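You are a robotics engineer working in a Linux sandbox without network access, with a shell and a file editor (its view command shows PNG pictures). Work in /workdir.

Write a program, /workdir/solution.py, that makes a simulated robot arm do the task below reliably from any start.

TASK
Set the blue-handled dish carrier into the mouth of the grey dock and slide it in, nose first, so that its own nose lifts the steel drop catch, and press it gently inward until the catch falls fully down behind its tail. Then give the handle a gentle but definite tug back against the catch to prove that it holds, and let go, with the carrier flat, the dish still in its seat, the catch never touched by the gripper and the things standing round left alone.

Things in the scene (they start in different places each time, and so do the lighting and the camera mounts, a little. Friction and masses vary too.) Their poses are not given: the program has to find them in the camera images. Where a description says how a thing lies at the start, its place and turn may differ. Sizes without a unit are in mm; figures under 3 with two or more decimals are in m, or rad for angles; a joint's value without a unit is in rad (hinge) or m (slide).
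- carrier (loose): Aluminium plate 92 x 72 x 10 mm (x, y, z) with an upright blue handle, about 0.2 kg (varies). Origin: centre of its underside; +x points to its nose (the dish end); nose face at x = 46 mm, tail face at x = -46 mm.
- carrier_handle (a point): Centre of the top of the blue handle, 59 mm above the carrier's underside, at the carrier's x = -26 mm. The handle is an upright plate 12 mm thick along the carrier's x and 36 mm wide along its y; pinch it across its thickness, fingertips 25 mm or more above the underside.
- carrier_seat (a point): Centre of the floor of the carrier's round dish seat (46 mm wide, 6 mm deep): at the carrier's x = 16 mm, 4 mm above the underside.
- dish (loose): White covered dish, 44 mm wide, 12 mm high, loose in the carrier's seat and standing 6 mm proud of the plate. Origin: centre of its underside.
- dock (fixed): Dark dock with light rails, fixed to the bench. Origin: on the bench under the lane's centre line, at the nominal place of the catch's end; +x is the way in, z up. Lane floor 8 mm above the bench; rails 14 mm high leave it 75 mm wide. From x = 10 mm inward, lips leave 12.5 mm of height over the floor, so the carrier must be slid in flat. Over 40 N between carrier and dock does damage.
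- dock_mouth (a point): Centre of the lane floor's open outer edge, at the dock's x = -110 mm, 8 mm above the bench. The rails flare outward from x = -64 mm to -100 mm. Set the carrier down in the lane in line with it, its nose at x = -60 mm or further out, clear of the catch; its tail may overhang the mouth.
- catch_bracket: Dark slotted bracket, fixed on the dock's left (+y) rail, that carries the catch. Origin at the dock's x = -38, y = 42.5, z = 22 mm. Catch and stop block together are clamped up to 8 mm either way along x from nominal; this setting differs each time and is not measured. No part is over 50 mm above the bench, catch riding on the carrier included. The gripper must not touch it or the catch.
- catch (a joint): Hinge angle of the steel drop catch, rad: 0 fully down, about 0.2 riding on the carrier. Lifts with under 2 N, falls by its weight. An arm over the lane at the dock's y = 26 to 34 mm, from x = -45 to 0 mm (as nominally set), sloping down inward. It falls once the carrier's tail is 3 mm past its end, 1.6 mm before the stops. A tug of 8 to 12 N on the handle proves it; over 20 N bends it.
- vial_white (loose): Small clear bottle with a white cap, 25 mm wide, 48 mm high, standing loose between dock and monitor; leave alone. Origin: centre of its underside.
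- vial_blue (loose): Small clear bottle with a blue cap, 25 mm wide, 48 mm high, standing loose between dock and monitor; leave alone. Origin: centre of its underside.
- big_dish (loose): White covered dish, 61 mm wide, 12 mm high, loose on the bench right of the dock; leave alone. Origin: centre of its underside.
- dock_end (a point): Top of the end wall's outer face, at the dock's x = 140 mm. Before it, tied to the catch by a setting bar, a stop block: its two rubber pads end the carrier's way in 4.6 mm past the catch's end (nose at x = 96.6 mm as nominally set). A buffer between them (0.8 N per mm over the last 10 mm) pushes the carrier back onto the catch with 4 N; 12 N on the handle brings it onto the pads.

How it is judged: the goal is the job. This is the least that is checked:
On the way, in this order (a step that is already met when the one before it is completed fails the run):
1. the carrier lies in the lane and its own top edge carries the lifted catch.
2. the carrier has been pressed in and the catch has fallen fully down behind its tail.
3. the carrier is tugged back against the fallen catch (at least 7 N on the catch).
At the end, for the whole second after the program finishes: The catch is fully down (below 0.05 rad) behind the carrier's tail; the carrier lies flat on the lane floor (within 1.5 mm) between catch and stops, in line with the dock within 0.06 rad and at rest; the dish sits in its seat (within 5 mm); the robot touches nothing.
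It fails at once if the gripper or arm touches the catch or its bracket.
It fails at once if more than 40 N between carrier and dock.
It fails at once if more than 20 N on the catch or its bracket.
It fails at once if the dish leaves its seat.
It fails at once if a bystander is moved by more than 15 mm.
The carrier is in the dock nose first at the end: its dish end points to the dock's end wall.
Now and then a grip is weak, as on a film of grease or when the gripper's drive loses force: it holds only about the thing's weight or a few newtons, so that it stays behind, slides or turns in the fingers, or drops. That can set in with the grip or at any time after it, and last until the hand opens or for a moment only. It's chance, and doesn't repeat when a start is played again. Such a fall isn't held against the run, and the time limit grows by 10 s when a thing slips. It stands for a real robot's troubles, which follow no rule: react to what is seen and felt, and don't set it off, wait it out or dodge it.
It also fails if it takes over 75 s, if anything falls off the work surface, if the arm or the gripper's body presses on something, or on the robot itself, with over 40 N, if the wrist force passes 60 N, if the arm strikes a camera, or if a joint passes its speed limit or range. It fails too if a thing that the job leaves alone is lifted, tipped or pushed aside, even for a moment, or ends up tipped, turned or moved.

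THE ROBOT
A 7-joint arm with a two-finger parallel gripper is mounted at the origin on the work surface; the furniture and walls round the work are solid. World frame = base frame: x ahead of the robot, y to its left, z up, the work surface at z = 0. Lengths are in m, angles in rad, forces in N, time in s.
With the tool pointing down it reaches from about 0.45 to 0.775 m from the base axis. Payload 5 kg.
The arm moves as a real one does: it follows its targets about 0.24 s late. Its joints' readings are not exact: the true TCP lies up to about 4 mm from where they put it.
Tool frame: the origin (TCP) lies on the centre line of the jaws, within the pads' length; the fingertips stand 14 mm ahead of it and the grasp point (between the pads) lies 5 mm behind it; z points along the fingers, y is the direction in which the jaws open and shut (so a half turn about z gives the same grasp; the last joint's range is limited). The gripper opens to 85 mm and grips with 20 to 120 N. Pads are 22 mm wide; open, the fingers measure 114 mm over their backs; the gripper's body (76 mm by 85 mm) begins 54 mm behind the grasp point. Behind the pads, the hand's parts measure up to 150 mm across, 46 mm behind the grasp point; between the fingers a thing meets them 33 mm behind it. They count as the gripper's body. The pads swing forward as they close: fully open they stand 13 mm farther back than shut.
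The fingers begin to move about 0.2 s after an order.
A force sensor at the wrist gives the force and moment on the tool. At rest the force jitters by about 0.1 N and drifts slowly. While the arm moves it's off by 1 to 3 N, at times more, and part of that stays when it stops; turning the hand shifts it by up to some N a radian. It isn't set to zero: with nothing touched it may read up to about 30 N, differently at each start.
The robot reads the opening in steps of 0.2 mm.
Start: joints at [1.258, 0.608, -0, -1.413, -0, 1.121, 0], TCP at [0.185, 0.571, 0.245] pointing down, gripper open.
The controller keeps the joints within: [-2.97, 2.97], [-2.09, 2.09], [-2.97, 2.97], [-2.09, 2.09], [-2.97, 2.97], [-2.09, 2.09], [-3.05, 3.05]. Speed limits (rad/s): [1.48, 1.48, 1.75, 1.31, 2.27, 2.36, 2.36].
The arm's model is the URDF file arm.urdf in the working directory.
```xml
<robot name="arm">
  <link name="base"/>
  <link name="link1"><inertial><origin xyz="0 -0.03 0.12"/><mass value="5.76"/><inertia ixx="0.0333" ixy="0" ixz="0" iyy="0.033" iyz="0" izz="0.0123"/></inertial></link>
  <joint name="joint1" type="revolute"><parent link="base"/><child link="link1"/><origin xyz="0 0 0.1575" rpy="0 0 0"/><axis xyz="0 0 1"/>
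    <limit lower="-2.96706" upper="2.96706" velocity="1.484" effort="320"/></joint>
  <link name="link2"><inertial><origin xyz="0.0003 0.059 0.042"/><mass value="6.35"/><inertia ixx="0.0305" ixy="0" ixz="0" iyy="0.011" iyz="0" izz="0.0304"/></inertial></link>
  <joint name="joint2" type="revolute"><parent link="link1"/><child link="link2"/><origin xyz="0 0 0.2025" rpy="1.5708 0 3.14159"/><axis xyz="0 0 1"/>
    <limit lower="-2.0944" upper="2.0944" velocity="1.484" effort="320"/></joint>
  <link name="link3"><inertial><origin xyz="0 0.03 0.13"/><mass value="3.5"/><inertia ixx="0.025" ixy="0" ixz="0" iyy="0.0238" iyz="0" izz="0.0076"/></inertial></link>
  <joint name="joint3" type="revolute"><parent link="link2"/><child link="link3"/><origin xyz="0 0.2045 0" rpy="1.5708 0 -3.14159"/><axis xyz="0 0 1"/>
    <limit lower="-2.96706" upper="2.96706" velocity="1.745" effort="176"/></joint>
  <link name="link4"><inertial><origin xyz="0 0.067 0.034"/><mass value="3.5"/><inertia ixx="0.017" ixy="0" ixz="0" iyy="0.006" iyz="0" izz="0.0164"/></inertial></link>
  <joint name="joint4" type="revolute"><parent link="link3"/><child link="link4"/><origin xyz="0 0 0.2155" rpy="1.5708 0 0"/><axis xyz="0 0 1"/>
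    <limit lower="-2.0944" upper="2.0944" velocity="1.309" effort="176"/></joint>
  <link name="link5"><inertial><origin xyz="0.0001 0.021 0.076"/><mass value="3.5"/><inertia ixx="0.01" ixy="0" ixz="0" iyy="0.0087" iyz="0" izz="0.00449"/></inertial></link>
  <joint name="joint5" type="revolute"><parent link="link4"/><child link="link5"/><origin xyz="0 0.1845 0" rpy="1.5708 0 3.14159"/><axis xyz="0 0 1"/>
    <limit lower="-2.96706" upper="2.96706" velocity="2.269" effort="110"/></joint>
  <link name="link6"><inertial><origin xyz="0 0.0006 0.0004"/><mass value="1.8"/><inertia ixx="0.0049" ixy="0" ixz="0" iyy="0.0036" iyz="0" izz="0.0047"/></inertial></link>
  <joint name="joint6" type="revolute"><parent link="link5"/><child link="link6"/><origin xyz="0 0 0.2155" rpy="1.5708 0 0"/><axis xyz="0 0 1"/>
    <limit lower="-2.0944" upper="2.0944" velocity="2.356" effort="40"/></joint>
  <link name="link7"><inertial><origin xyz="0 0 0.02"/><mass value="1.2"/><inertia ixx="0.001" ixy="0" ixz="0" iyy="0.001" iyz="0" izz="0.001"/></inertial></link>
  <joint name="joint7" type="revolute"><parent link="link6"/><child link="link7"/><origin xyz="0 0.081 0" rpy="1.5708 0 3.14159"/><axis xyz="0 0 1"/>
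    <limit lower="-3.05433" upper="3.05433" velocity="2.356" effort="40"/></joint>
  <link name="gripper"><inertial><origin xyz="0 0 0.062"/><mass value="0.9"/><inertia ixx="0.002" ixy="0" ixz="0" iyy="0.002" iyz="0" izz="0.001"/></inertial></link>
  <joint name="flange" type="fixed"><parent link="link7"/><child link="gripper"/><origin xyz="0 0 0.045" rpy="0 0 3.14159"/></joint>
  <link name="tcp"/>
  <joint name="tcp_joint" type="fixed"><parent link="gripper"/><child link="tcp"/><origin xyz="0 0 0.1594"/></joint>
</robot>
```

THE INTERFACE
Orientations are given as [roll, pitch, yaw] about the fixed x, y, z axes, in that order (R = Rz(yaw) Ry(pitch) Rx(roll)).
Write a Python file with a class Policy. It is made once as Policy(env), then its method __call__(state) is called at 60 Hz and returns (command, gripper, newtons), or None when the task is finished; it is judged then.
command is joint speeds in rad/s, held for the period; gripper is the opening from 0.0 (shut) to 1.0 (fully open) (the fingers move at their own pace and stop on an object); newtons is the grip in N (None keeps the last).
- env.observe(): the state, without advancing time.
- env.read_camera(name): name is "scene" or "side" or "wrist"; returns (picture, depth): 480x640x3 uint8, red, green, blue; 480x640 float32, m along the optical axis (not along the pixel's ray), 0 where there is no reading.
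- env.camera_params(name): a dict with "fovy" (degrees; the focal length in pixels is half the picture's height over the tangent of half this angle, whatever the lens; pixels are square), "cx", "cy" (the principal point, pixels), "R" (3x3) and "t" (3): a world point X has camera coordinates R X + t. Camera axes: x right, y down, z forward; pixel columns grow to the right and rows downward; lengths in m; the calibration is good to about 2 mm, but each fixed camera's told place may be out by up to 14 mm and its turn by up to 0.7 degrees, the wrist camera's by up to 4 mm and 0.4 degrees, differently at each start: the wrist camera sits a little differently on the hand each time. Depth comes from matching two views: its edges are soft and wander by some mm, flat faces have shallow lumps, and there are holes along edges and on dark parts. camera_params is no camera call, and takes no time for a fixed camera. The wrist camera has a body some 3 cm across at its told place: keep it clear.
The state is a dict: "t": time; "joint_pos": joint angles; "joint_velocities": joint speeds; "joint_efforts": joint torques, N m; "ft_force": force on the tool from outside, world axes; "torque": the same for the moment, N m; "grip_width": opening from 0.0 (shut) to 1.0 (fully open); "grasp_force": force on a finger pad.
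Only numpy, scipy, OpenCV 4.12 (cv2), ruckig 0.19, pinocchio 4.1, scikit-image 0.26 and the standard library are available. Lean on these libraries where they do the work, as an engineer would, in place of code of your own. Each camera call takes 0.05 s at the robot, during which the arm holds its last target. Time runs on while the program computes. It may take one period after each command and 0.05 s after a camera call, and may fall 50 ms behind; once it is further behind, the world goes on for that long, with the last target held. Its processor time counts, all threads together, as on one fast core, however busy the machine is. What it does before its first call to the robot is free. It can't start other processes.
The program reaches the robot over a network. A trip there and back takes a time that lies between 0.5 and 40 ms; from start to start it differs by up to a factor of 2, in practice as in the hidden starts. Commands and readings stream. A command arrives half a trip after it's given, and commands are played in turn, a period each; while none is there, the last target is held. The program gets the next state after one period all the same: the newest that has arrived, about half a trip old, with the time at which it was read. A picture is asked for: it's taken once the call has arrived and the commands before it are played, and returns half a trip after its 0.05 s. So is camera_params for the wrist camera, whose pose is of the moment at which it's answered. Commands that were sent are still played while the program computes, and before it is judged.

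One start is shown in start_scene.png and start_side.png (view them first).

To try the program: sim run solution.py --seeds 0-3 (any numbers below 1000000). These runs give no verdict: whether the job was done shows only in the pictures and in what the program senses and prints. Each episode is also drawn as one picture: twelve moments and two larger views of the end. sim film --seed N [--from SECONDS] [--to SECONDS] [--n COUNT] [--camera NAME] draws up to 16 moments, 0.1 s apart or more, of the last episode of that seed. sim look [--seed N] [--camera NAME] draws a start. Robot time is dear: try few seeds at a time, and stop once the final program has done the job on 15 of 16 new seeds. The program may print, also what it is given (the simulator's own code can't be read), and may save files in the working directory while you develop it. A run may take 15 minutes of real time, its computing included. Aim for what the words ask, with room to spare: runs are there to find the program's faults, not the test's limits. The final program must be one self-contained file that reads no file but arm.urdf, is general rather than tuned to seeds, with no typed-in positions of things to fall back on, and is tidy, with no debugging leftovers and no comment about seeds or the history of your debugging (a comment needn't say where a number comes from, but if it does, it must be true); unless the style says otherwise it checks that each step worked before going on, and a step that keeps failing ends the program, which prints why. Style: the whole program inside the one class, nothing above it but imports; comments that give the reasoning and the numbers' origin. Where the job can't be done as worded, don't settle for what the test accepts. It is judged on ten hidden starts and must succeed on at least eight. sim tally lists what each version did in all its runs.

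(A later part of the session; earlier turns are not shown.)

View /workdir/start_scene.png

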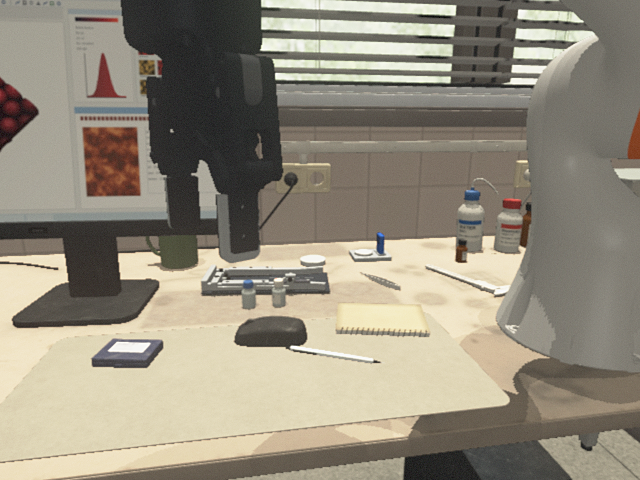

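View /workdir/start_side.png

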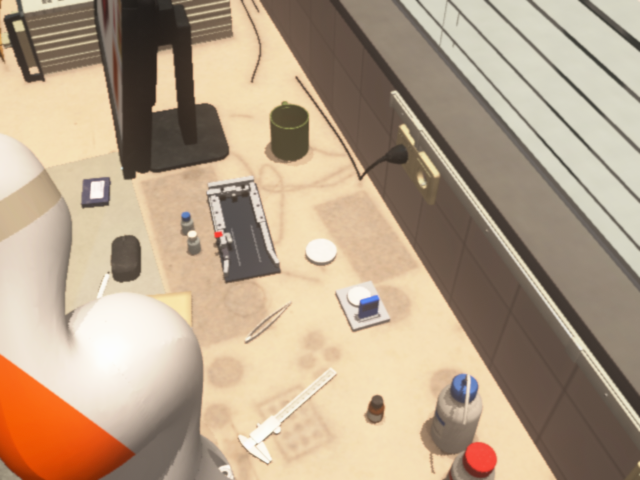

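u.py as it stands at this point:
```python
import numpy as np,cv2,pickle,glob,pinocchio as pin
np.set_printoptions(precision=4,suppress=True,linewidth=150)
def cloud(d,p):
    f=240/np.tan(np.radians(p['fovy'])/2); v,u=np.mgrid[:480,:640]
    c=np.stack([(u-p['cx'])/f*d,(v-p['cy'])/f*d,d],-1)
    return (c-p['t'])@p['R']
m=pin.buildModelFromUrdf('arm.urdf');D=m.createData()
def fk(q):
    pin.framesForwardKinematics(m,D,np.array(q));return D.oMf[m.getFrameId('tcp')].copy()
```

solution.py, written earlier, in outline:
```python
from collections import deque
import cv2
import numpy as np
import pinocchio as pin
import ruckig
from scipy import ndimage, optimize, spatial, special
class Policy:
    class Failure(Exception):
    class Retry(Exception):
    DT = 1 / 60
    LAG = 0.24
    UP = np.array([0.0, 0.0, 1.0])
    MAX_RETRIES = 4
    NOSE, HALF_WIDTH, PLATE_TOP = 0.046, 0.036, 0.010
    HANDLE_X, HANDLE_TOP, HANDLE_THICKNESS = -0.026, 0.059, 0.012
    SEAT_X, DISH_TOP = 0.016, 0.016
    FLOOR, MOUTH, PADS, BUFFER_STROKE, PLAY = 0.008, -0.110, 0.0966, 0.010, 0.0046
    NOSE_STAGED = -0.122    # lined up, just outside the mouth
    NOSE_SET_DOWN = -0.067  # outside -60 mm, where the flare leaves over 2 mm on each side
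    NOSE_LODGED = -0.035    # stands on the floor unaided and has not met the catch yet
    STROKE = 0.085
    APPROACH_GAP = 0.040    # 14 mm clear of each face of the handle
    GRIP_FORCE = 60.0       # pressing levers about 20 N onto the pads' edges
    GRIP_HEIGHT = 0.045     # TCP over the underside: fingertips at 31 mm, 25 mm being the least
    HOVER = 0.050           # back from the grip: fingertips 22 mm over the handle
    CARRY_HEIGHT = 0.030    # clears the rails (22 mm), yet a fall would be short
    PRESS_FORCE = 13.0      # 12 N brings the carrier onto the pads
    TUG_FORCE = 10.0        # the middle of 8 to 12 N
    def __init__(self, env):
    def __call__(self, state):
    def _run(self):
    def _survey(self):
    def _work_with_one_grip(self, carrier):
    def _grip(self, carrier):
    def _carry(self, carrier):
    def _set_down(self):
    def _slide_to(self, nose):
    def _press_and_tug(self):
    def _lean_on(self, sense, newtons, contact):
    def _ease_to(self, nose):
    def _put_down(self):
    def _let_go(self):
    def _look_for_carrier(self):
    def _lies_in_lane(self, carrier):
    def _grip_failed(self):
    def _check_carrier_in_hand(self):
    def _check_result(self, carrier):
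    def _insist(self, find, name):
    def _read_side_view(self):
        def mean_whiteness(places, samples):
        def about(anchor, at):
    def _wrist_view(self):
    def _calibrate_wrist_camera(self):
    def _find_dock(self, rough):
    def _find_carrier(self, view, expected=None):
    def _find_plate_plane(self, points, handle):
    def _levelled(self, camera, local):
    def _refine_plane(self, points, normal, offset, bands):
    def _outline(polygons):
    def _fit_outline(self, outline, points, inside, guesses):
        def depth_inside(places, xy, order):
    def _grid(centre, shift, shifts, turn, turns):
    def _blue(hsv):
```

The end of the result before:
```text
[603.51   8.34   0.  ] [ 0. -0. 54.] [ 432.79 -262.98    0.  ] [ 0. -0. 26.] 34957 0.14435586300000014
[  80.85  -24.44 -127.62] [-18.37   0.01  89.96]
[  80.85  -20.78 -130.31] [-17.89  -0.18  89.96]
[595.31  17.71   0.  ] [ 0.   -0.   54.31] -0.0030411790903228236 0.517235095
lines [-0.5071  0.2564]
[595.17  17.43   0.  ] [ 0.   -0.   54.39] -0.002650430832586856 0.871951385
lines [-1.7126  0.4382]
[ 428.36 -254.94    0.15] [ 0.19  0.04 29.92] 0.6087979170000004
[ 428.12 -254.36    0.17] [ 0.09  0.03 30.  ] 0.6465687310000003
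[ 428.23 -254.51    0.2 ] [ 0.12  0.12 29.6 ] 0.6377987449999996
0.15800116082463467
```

```bash
cd /workdir; cat solution.py tail.py > dev.py; sim run dev.py --seeds 1; python3 -c "import matplotlib" ; cat > tr.py <<'E'
from u import *
import sys,os
fs=sorted(glob.glob('d/r_*'),key=os.path.getmtime)[-int(sys.argv[1]):] if len(sys.argv[1])<3 else ['d/r_%s.pkl'%a for a in sys.argv[1].split(',')]
out=[]
for fn in fs:
    r=pickle.load(open(fn,'rb'));Dk=pin.SE3(r['dock']);L=r['log']
    t=np.array([l[0]['t'] for l in L]);F=np.array([l[0]['ft_force'] for l in L]);i0=next(i for i,l in enumerate(L) if '_grip' in l[2]);F=(F-F[i0])@Dk.rotation
    X=np.array([Dk.actInv(fk(l[0]['joint_pos'])).translation for l in L])*1000;C=np.array([Dk.actInv(fk(l[1])).translation for l in L])*1000
    im=np.full((480,1900,3),255,'u1');sx=1880/(t[-1]-t[i0]);px=((t-t[i0])*sx).astype(int)
    for n in range(-20,21,5):cv2.line(im,(0,240-n*11),(1900,240-n*11),(200,)*3);cv2.putText(im,str(n),(0,240-n*11),0,.4,(0,0,0))
    for y,c in((F[:,0],(0,0,255)),(F[:,1],(0,160,0)),(F[:,2],(255,0,0)),(np.array([l[0]['grasp_force']/4 for l in L]),(0,160,200)),(np.array([-l[0]['grip_width']*85 for l in L]),(200,0,200))):cv2.polylines(im,[np.c_[px,240-y*11].astype('i')],False,c)
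    k=0
    for i in range(i0,len(L)):
        if L[i][2]!=L[i-1][2] and L[i][2]:k+=1;cv2.line(im,(px[i],0),(px[i],480),(150,)*3);cv2.putText(im,'%.1f'%t[i]+''.join(L[i][2][:2])[-20:],(px[i],12+k%4*12),0,.4,(0,0,0))
    cv2.putText(im,fn,(30,475),0,.5,(0,0,0));out.append(im)
    if len(sys.argv)>2:
        for i in range(0,len(L),int(sys.argv[4])):
            if float(sys.argv[2])<t[i]<float(sys.argv[3]):print('%.2f'%t[i],(C[i]+[72,0,-53]).round(2),(X[i]+[72,0,-53]).round(2),F[i].round(1),'%.1f %.0f'%(L[i][0]['grip_width']*85,L[i][0]['grasp_force']),L[i][2][-1:])
cv2.imwrite('m.png',np.vstack(out))
E
python3 tr.py 1
```

View /workdir/m.png

```text
seed 1: ran (58.98 s, 1.18 s of it while the program computed)
  peaks (forces smoothed over 0.04 s; joint_speed as a share of its limit): {'wrist_N': 27.63, 'joint_speed': 0.6}
  printed:
    8.0 MISS
    9.2 dock [-318.5   -21.54   -0.21] [ -0.03   0.32 -24.87]
    12.8 s: the hand met something on its way
    15.0 dock [-318.17  -21.48   -0.02] [  0.01   0.12 -24.82]
    18.3 s: the hand met something on its way
    20.4 dock [-318.01  -21.29   -0.04] [  0.03   0.15 -24.74]
    24.3 dock [-318.37  -21.01   29.64] [  0.11  -0.02 -24.6 ] | d [-0.4   0.04 -0.08] [ 0.1  -0.03  0.15]
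    25.7 dock [-298.07    0.02   29.94] [-0.   -0.05 -0.04] | d [ 0.04  0.01 -0.  ] [-0.02 -0.05  0.08]
    28.0 dock [-168.25    0.05   29.95] [-0.01  0.04 -0.13] | d [ 0.04 -0.03  0.01] [-0.02  0.03 -0.13]
    29.4 dock [-113.33    0.09   25.94] [ 0.01 -0.04 -0.01] | d [-0.02  0.02 -0.02] [-0.   -0.05 -0.01]
    31.2 dock [-112.8     0.1    10.44] [-0.17 -0.1   0.08] | d [ 0.24  0.03 -0.02] [-0.18 -0.11  0.08]
    33.3 MISS
    33.3 MISS
    33.3 s: the carrier slipped in the fingers
    35.1 dock [-113.12    0.26    6.96] [ -0.27 -10.02   0.51]
    39.3 dock [-112.87    0.29   30.88] [ 0.24 -0.61  0.68] | d [ 0.24 -0.09  1.14] [ 0.22 -0.52  0.16]
    40.2 dock [-113.1     0.09   26.06] [0.01 0.05 0.09] | d [-0.05  0.02  0.02] [-0.    0.06  0.07]
    42.0 dock [-112.97    0.09   10.43] [-0.14 -0.07 -0.11] | d [ 0.07  0.01 -0.02] [-0.15 -0.07 -0.11]
    43.9 dock [-112.9     0.04    8.18] [ 0.1  -0.1  -0.18] | d [0.15 0.01 0.07] [ 0.24 -0.03 -0.07]
    45.0 s: the carrier jammed in the lane
    46.8 dock [-108.42    0.54    7.98] [ -0.25 -10.92  -0.04]
    50.9 dock [-108.21    0.89   30.43] [ 0.3  -0.44  0.29] | d [0.18 0.24 0.7 ] [ 0.28 -0.35  0.32]
    51.8 dock [-113.06    0.05   26.02] [0.07 0.04 0.03] | d [-0.11 -0.06  0.03] [0.05 0.04 0.02]
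    53.6 MISS
    53.6 dock [-113.      0.19   10.46] [-0.23 -0.14 -0.05] | d [0.06 0.12 0.  ] [-0.24 -0.14 -0.05]
    55.6 MISS
    55.6 MISS
    55.6 s: the carrier slipped in the fingers
    Stopped: 5 attempts went wrong, for the reasons above
    /workdir/d/r_310826.pkl setting -2.5
seed 1 drawn, picture: /workdir/pics/film_3_1.png
1 run
Traceback (most recent call last):
  File "<string>", line 1, in <module>
    import matplotlib
ModuleNotFoundError: No module named 'matplotlib'
```

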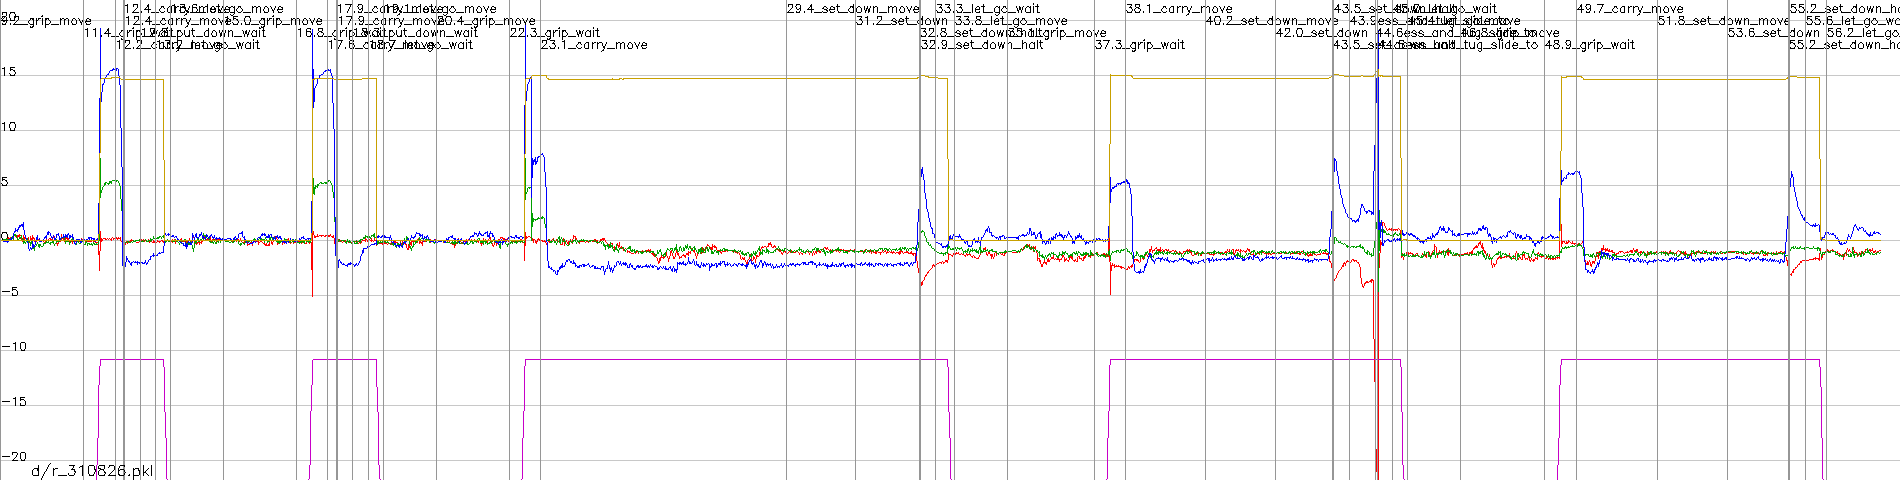

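```bash
cd /workdir; python3 tr.py 1 43.2 45 3; python3 tr.py 1 11.5 12.5 3; cat > rp.py <<'E'
from u import *
from solution import Policy
def load(fn):
    r=pickle.load(open(fn,'rb'))
    class E:
        def camera_params(s,n):return r['par'][n]
        def read_camera(s,n):return s.s['im'],s.s['d']
    e=E();p=Policy(e);p.rays=p._pixel_rays(r['par']['wrist']);p.dock=pin.SE3(r['dock']) if r['dock'] is not None else None;p.setting=r['setting']
    def at(s):e.s=s;p.state=s['st'];p.q=s['st']['joint_pos'];p.pose=p._fk(p.q);p.camera=pin.SE3(s['cam']);p.held=None if s['held'] is None else pin.SE3(s['held'])
    return r,p,at
f = lambda T: None if T is None else '%s %s' % ((T.translation * 1000).round(1), np.degrees(pin.rpy.matrixToRpy(T.rotation)).round(1))
E
cat > a.py <<'E'
from rp import *
r,p,at=load('d/r_310826.pkl');A=[]
fo=p._fit_outline
def w(*a):x=fo(*a);print(' match %.2f'%x[1],end='');return x
p._fit_outline=w
for s in r['shots'][3:]:
    at(s);v=p._wrist_view();c=p._find_carrier(v,None if p.held is None else p.pose*p.held);print(' %.1f'%s['st']['t'],f(c),end='')
    cc=c if c is not None else (p.pose*p.held if p.held is not None else None)
    if cc is not None:b=p._into(cc,v[1][p._blue(v[2])]);print(len(b),np.percentile(b[:,2],[50,70,80,90,95,99])*1000)
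    else:print()
    if c is None or 43<s['st']['t']<47:A.append(s['im'][...,::-1])
cv2.imwrite('m.png',np.vstack([np.hstack(A[:3]),np.hstack(A[3:6])]))
E
python3 a.py
```

View /workdir/m.png

```text
43.23 [-66.83   0.34  -0.85] [-66.86   0.39  -0.39] [-1.2 -1.  -1.8] 10.9 59 ['_set_down']
43.28 [-66.83   0.34  -0.95] [-66.86   0.39  -0.49] [-1.2 -0.9 -1.8] 10.9 59 ['_set_down']
43.33 [-66.83   0.34  -1.05] [-66.88   0.42  -0.61] [-1.2 -1.  -1.9] 10.9 59 ['_set_down']
43.38 [-66.83   0.34  -1.15] [-66.88   0.4   -0.7 ] [-1.7 -1.2 -0.9] 10.9 59 ['_set_down']
43.43 [-66.83   0.34  -1.25] [-66.88   0.35  -0.76] [-2.2 -1.2  1.4] 10.9 59 ['_set_down']
43.48 [-66.9    0.33  -0.81] [-66.9    0.32  -0.82] [-3.  -0.8  4.4] 10.9 60 ['_halt']
43.53 [-66.9    0.33  -0.81] [-66.92   0.34  -0.87] [-3.7  0.2  7.4] 10.9 60 ['_wait']
43.58 [-66.9    0.33  -0.81] [-66.95   0.33  -0.88] [-3.2 -0.   6.5] 10.9 60 ['_wait']
43.63 [-66.9    0.33  -0.81] [-66.95   0.32  -0.85] [-2.9 -0.2  5.4] 10.9 60 ['_wait']
43.68 [-66.9    0.33  -0.81] [-66.96   0.35  -0.85] [-2.7 -0.2  4.3] 10.9 60 ['_wait']
43.73 [-66.9    0.33  -0.81] [-66.97   0.36  -0.85] [-2.3 -0.3  3.4] 10.9 60 ['_wait']
43.78 [-66.9    0.33  -0.81] [-66.95   0.35  -0.83] [-2.1 -0.3  3. ] 10.9 60 ['_wait']
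43.83 [-66.9    0.33  -0.81] [-66.95   0.35  -0.84] [-2.  -0.5  2.4] 10.9 60 ['_wait']
43.88 [-66.9    0.33  -0.81] [-66.95   0.37  -0.82] [-1.9 -0.6  2. ] 10.9 60 ['_wait']
43.98 [-66.89   0.33  -0.81] [-66.95   0.38  -0.82] [-1.7 -0.6  1.7] 10.9 59 ['_slide_to']
44.03 [-66.79   0.33  -0.81] [-66.94   0.37  -0.82] [-2.  -0.6  1.7] 10.9 59 ['_slide_to']
44.08 [-66.53   0.33  -0.81] [-66.94   0.36  -0.8 ] [-1.9 -0.7  1.8] 10.9 59 ['_slide_to']
44.13 [-66.03   0.33  -0.81] [-66.91   0.37  -0.8 ] [-2.1 -0.6  1.6] 10.9 59 ['_slide_to']
44.18 [-65.28   0.33  -0.81] [-66.87   0.4   -0.82] [-2.6 -0.4  2.4] 10.9 60 ['_slide_to']
44.23 [-64.29   0.33  -0.8 ] [-66.78   0.39  -0.82] [-4.2 -0.6  3.3] 10.9 60 ['_slide_to']
44.28 [-63.14   0.33  -0.8 ] [-66.58   0.36  -0.8 ] [-4.1 -0.8  2.8] 10.9 60 ['_slide_to']
44.33 [-61.9    0.33  -0.8 ] [-66.15   0.33  -0.79] [-3.8 -1.2  2.6] 10.9 60 ['_slide_to']
44.38 [-60.65   0.33  -0.79] [-65.53   0.3   -0.78] [-3.8 -1.   2.5] 10.9 60 ['_slide_to']
44.43 [-59.4    0.33  -0.79] [-64.76   0.29  -0.77] [-3.8 -1.3  2.6] 10.9 60 ['_slide_to']
44.48 [-58.15   0.33  -0.79] [-63.86   0.31  -0.78] [-3.9 -1.5  2.4] 10.9 60 ['_slide_to']
44.53 [-56.9    0.33  -0.78] [-62.85   0.3   -0.76] [-6.7 -1.3  4.7] 10.9 60 ['_slide_to']
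44.58 [-59.17   0.34  -0.77] [-62.27   0.38  -0.76] [-17.6   0.6  11.4] 10.9 61 ['_halt']
44.63 [-62.27   0.38  -0.76] [-61.77   0.52  -0.78] [-26.2   2.6  17.9] 10.9 62 ['_wait']
44.68 [-62.27   0.38  -0.76] [-61.05   0.38  -0.73] [-2.   2.7  1.6] 10.9 60 ['_wait']
44.73 [-62.27   0.38  -0.76] [-60.37   0.43  -0.79] [-0.4  0.8  1.8] 10.9 60 ['_wait']
44.78 [-62.27   0.38  -0.76] [-60.46   0.48  -0.78] [ 1.6  1.  -0.5] 10.9 59 ['_wait']
44.83 [-62.27   0.38  -0.76] [-60.76   0.53  -0.79] [ 1.3  0.8 -0.1] 10.9 59 ['_wait']
44.88 [-62.27   0.38  -0.76] [-61.13   0.54  -0.8 ] [0.9 0.5 0.1] 10.9 59 ['_wait']
44.93 [-62.27   0.38  -0.76] [-61.41   0.54  -0.79] [ 1.   0.5 -0. ] 10.9 59 ['_wait']
44.98 [-62.27   0.38  -0.76] [-61.64   0.54  -0.79] [ 0.9  0.4 -0.1] 10.9 59 ['_wait']
11.55 [-269.85  -10.69   -8.06] [-269.82  -10.64   -7.63] [-0.  -0.4  0.2] 39.9 0 ['_wait']
11.60 [-269.85  -10.69   -8.06] [-269.83  -10.64   -7.78] [-0.  -0.2  0.1] 36.4 0 ['_wait']
11.65 [-269.85  -10.69   -8.06] [-269.84  -10.67   -7.86] [-0.1 -0.4 -0. ] 29.3 0 ['_wait']
11.70 [-269.85  -10.69   -8.06] [-269.84  -10.68   -7.93] [-0.2 -0.3  0.1] 21.7 0 ['_wait']
11.75 [-269.85  -10.69   -8.06] [-269.85  -10.68   -7.97] [ 0.  -0.3  0.1] 14.4 0 ['_wait']
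11.80 [-269.85  -10.69   -8.06] [-269.86  -10.64   -7.88] [ 0.6  4.5 12.1] 10.9 58 ['_wait']
11.85 [-269.85  -10.69   -8.06] [-269.87  -10.66   -7.87] [ 0.1  4.7 14.1] 10.9 59 ['_wait']
11.90 [-269.85  -10.69   -8.06] [-269.87  -10.65   -7.88] [ 0.2  5.1 14.6] 10.9 59 ['_wait']
11.95 [-269.85  -10.69   -8.06] [-269.88  -10.65   -7.88] [ 0.   5.2 14.9] 10.9 59 ['_wait']
12.00 [-269.85  -10.69   -8.06] [-269.88  -10.65   -7.88] [ 0.   5.1 15.1] 10.9 59 ['_wait']
12.05 [-269.85  -10.69   -8.06] [-269.89  -10.67   -7.87] [ 0.1  5.4 15.4] 10.9 59 ['_wait']
12.10 [-269.85  -10.69   -8.06] [-269.88  -10.66   -7.87] [ 0.2  5.4 15.4] 10.9 59 ['_wait']
12.15 [-269.85  -10.69   -8.06] [-269.88  -10.64   -7.9 ] [ 0.1  5.5 15.5] 10.9 59 ['_wait']
12.20 [-269.85  -10.69   -8.01] [-269.88  -10.65   -7.88] [ 0.2  5.4 15.4] 10.9 59 ['_move']
12.25 [-269.85  -10.69   -7.62] [-269.87  -10.64   -7.89] [ 0.2  5.3 15.5] 10.9 59 ['_move']
12.30 [-269.86  -10.68   -6.56] [-269.89  -10.67   -7.86] [ 0.2  4.9 13.6] 10.9 59 ['_move']
12.35 [-269.88  -10.68   -4.56] [-269.88  -10.62   -7.84] [-0.2  2.1  4.6] 10.9 58 ['_move']
12.40 [-269.89  -10.63   -7.76] [-269.88  -10.59   -7.68] [-0.3 -0.5 -2.6] 10.9 58 ['_halt']
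12.45 [-269.89  -10.63   -7.76] [-269.88  -10.59   -7.19] [-0.2 -0.3 -1.7] 10.9 58 ['_wait']
 match 0.66 8.0 None
 match 0.92 9.2 [ 427.3 -254.6   -0.2] [-0.   0.3 29.5]435 [58.5016 58.9694 59.194  59.5132 59.7171 60.1322]
 match 0.93 15.0 [ 427.4 -254.3   -0. ] [ 0.   0.1 29.6]793 [58.3668 58.8897 59.1685 59.4995 59.7713 60.241 ]
 match 0.94 20.4 [ 427.4 -254.    -0. ] [ 0.   0.1 29.7]791 [58.4153 58.8673 59.192  59.5632 59.9058 60.2998]
 match 0.94 24.3 [ 426.9 -254.1   29.6] [ 0.1 -0.  29.8]1410 [58.4343 58.9432 59.207  59.6138 59.996  65.8592]
 match 0.94 25.7 [ 421.6 -225.4   29.9] [-0.  -0.  54.4]1400 [58.4275 58.9338 59.1873 59.5714 59.886  65.1692]
 match 0.94 28.0 [ 497.2 -119.8   30. ] [-0.   0.  54.3]1401 [58.4347 58.9476 59.2142 59.5895 59.9698 66.8991]
 match 0.95 29.4 [529.1 -75.1  25.9] [ 0.  -0.  54.4]1403 [58.4302 58.9912 59.2765 59.6673 60.0346 66.0551]
 match 0.94 31.2 [529.4 -74.7  10.4] [-0.2 -0.1 54.5]1410 [58.5195 59.0436 59.3299 59.7699 60.1955 65.7077]
 match 0.63 33.3 None1411 [58.4931 59.0252 59.2797 59.7523 60.1612 67.344 ]
 match 0.64 33.3 None1405 [58.4977 59.0463 59.3258 59.7213 60.097  66.9671]
 match 0.94 35.1 [529.1 -74.9   7. ] [ -0.3 -10.   54.9]963 [58.0731 59.1709 59.4742 59.8947 60.2482 60.6937]
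 match 0.96 39.3 [529.2 -74.6  30.9] [ 0.2 -0.6 55.1]1540 [58.0823 58.7764 59.0814 59.5023 59.877  65.3637]
 match 0.96 40.2 [529.2 -74.9  26.1] [ 0.   0.1 54.5]1545 [58.0855 58.7965 59.0742 59.495  59.9552 66.0616]
 match 0.96 42.0 [529.3 -74.8  10.4] [-0.1 -0.1 54.3]1537 [58.0702 58.8235 59.0876 59.4599 59.8319 65.6114]
 match 0.96 43.9 [529.4 -74.8   8.2] [ 0.1 -0.1 54.2]1539 [58.1793 58.7785 59.1204 59.4645 59.8851 64.5467]
 match 0.95 46.8 [531.6 -70.9   8. ] [ -0.3 -10.9  54.4]1096 [56.2028 58.8352 59.3157 59.7677 60.0704 60.4603]
 match 0.95 50.9 [531.4 -70.5  30.4] [ 0.3 -0.4 54.7]1522 [58.0736 58.7306 59.0471 59.4764 59.7973 66.8876]
 match 0.95 51.8 [529.3 -74.9  26. ] [ 0.1  0.  54.4]1517 [58.0299 58.779  59.0511 59.4453 59.8412 64.7148]
 match 0.58 53.6 None1516 [57.9974 58.7452 59.0468 59.3656 59.6979 62.7551]
 match 0.95 53.6 [529.2 -74.8  10.5] [-0.2 -0.1 54.4]1517 [58.0747 58.7722 59.0881 59.5155 59.9409 66.4772]
 match 0.61 55.6 None1516 [58.1459 58.8133 59.0835 59.4732 59.8977 64.4269]
 match 0.60 55.6 None1517 [58.0618 58.8092 59.1205 59.4582 59.8043 64.8857]
```

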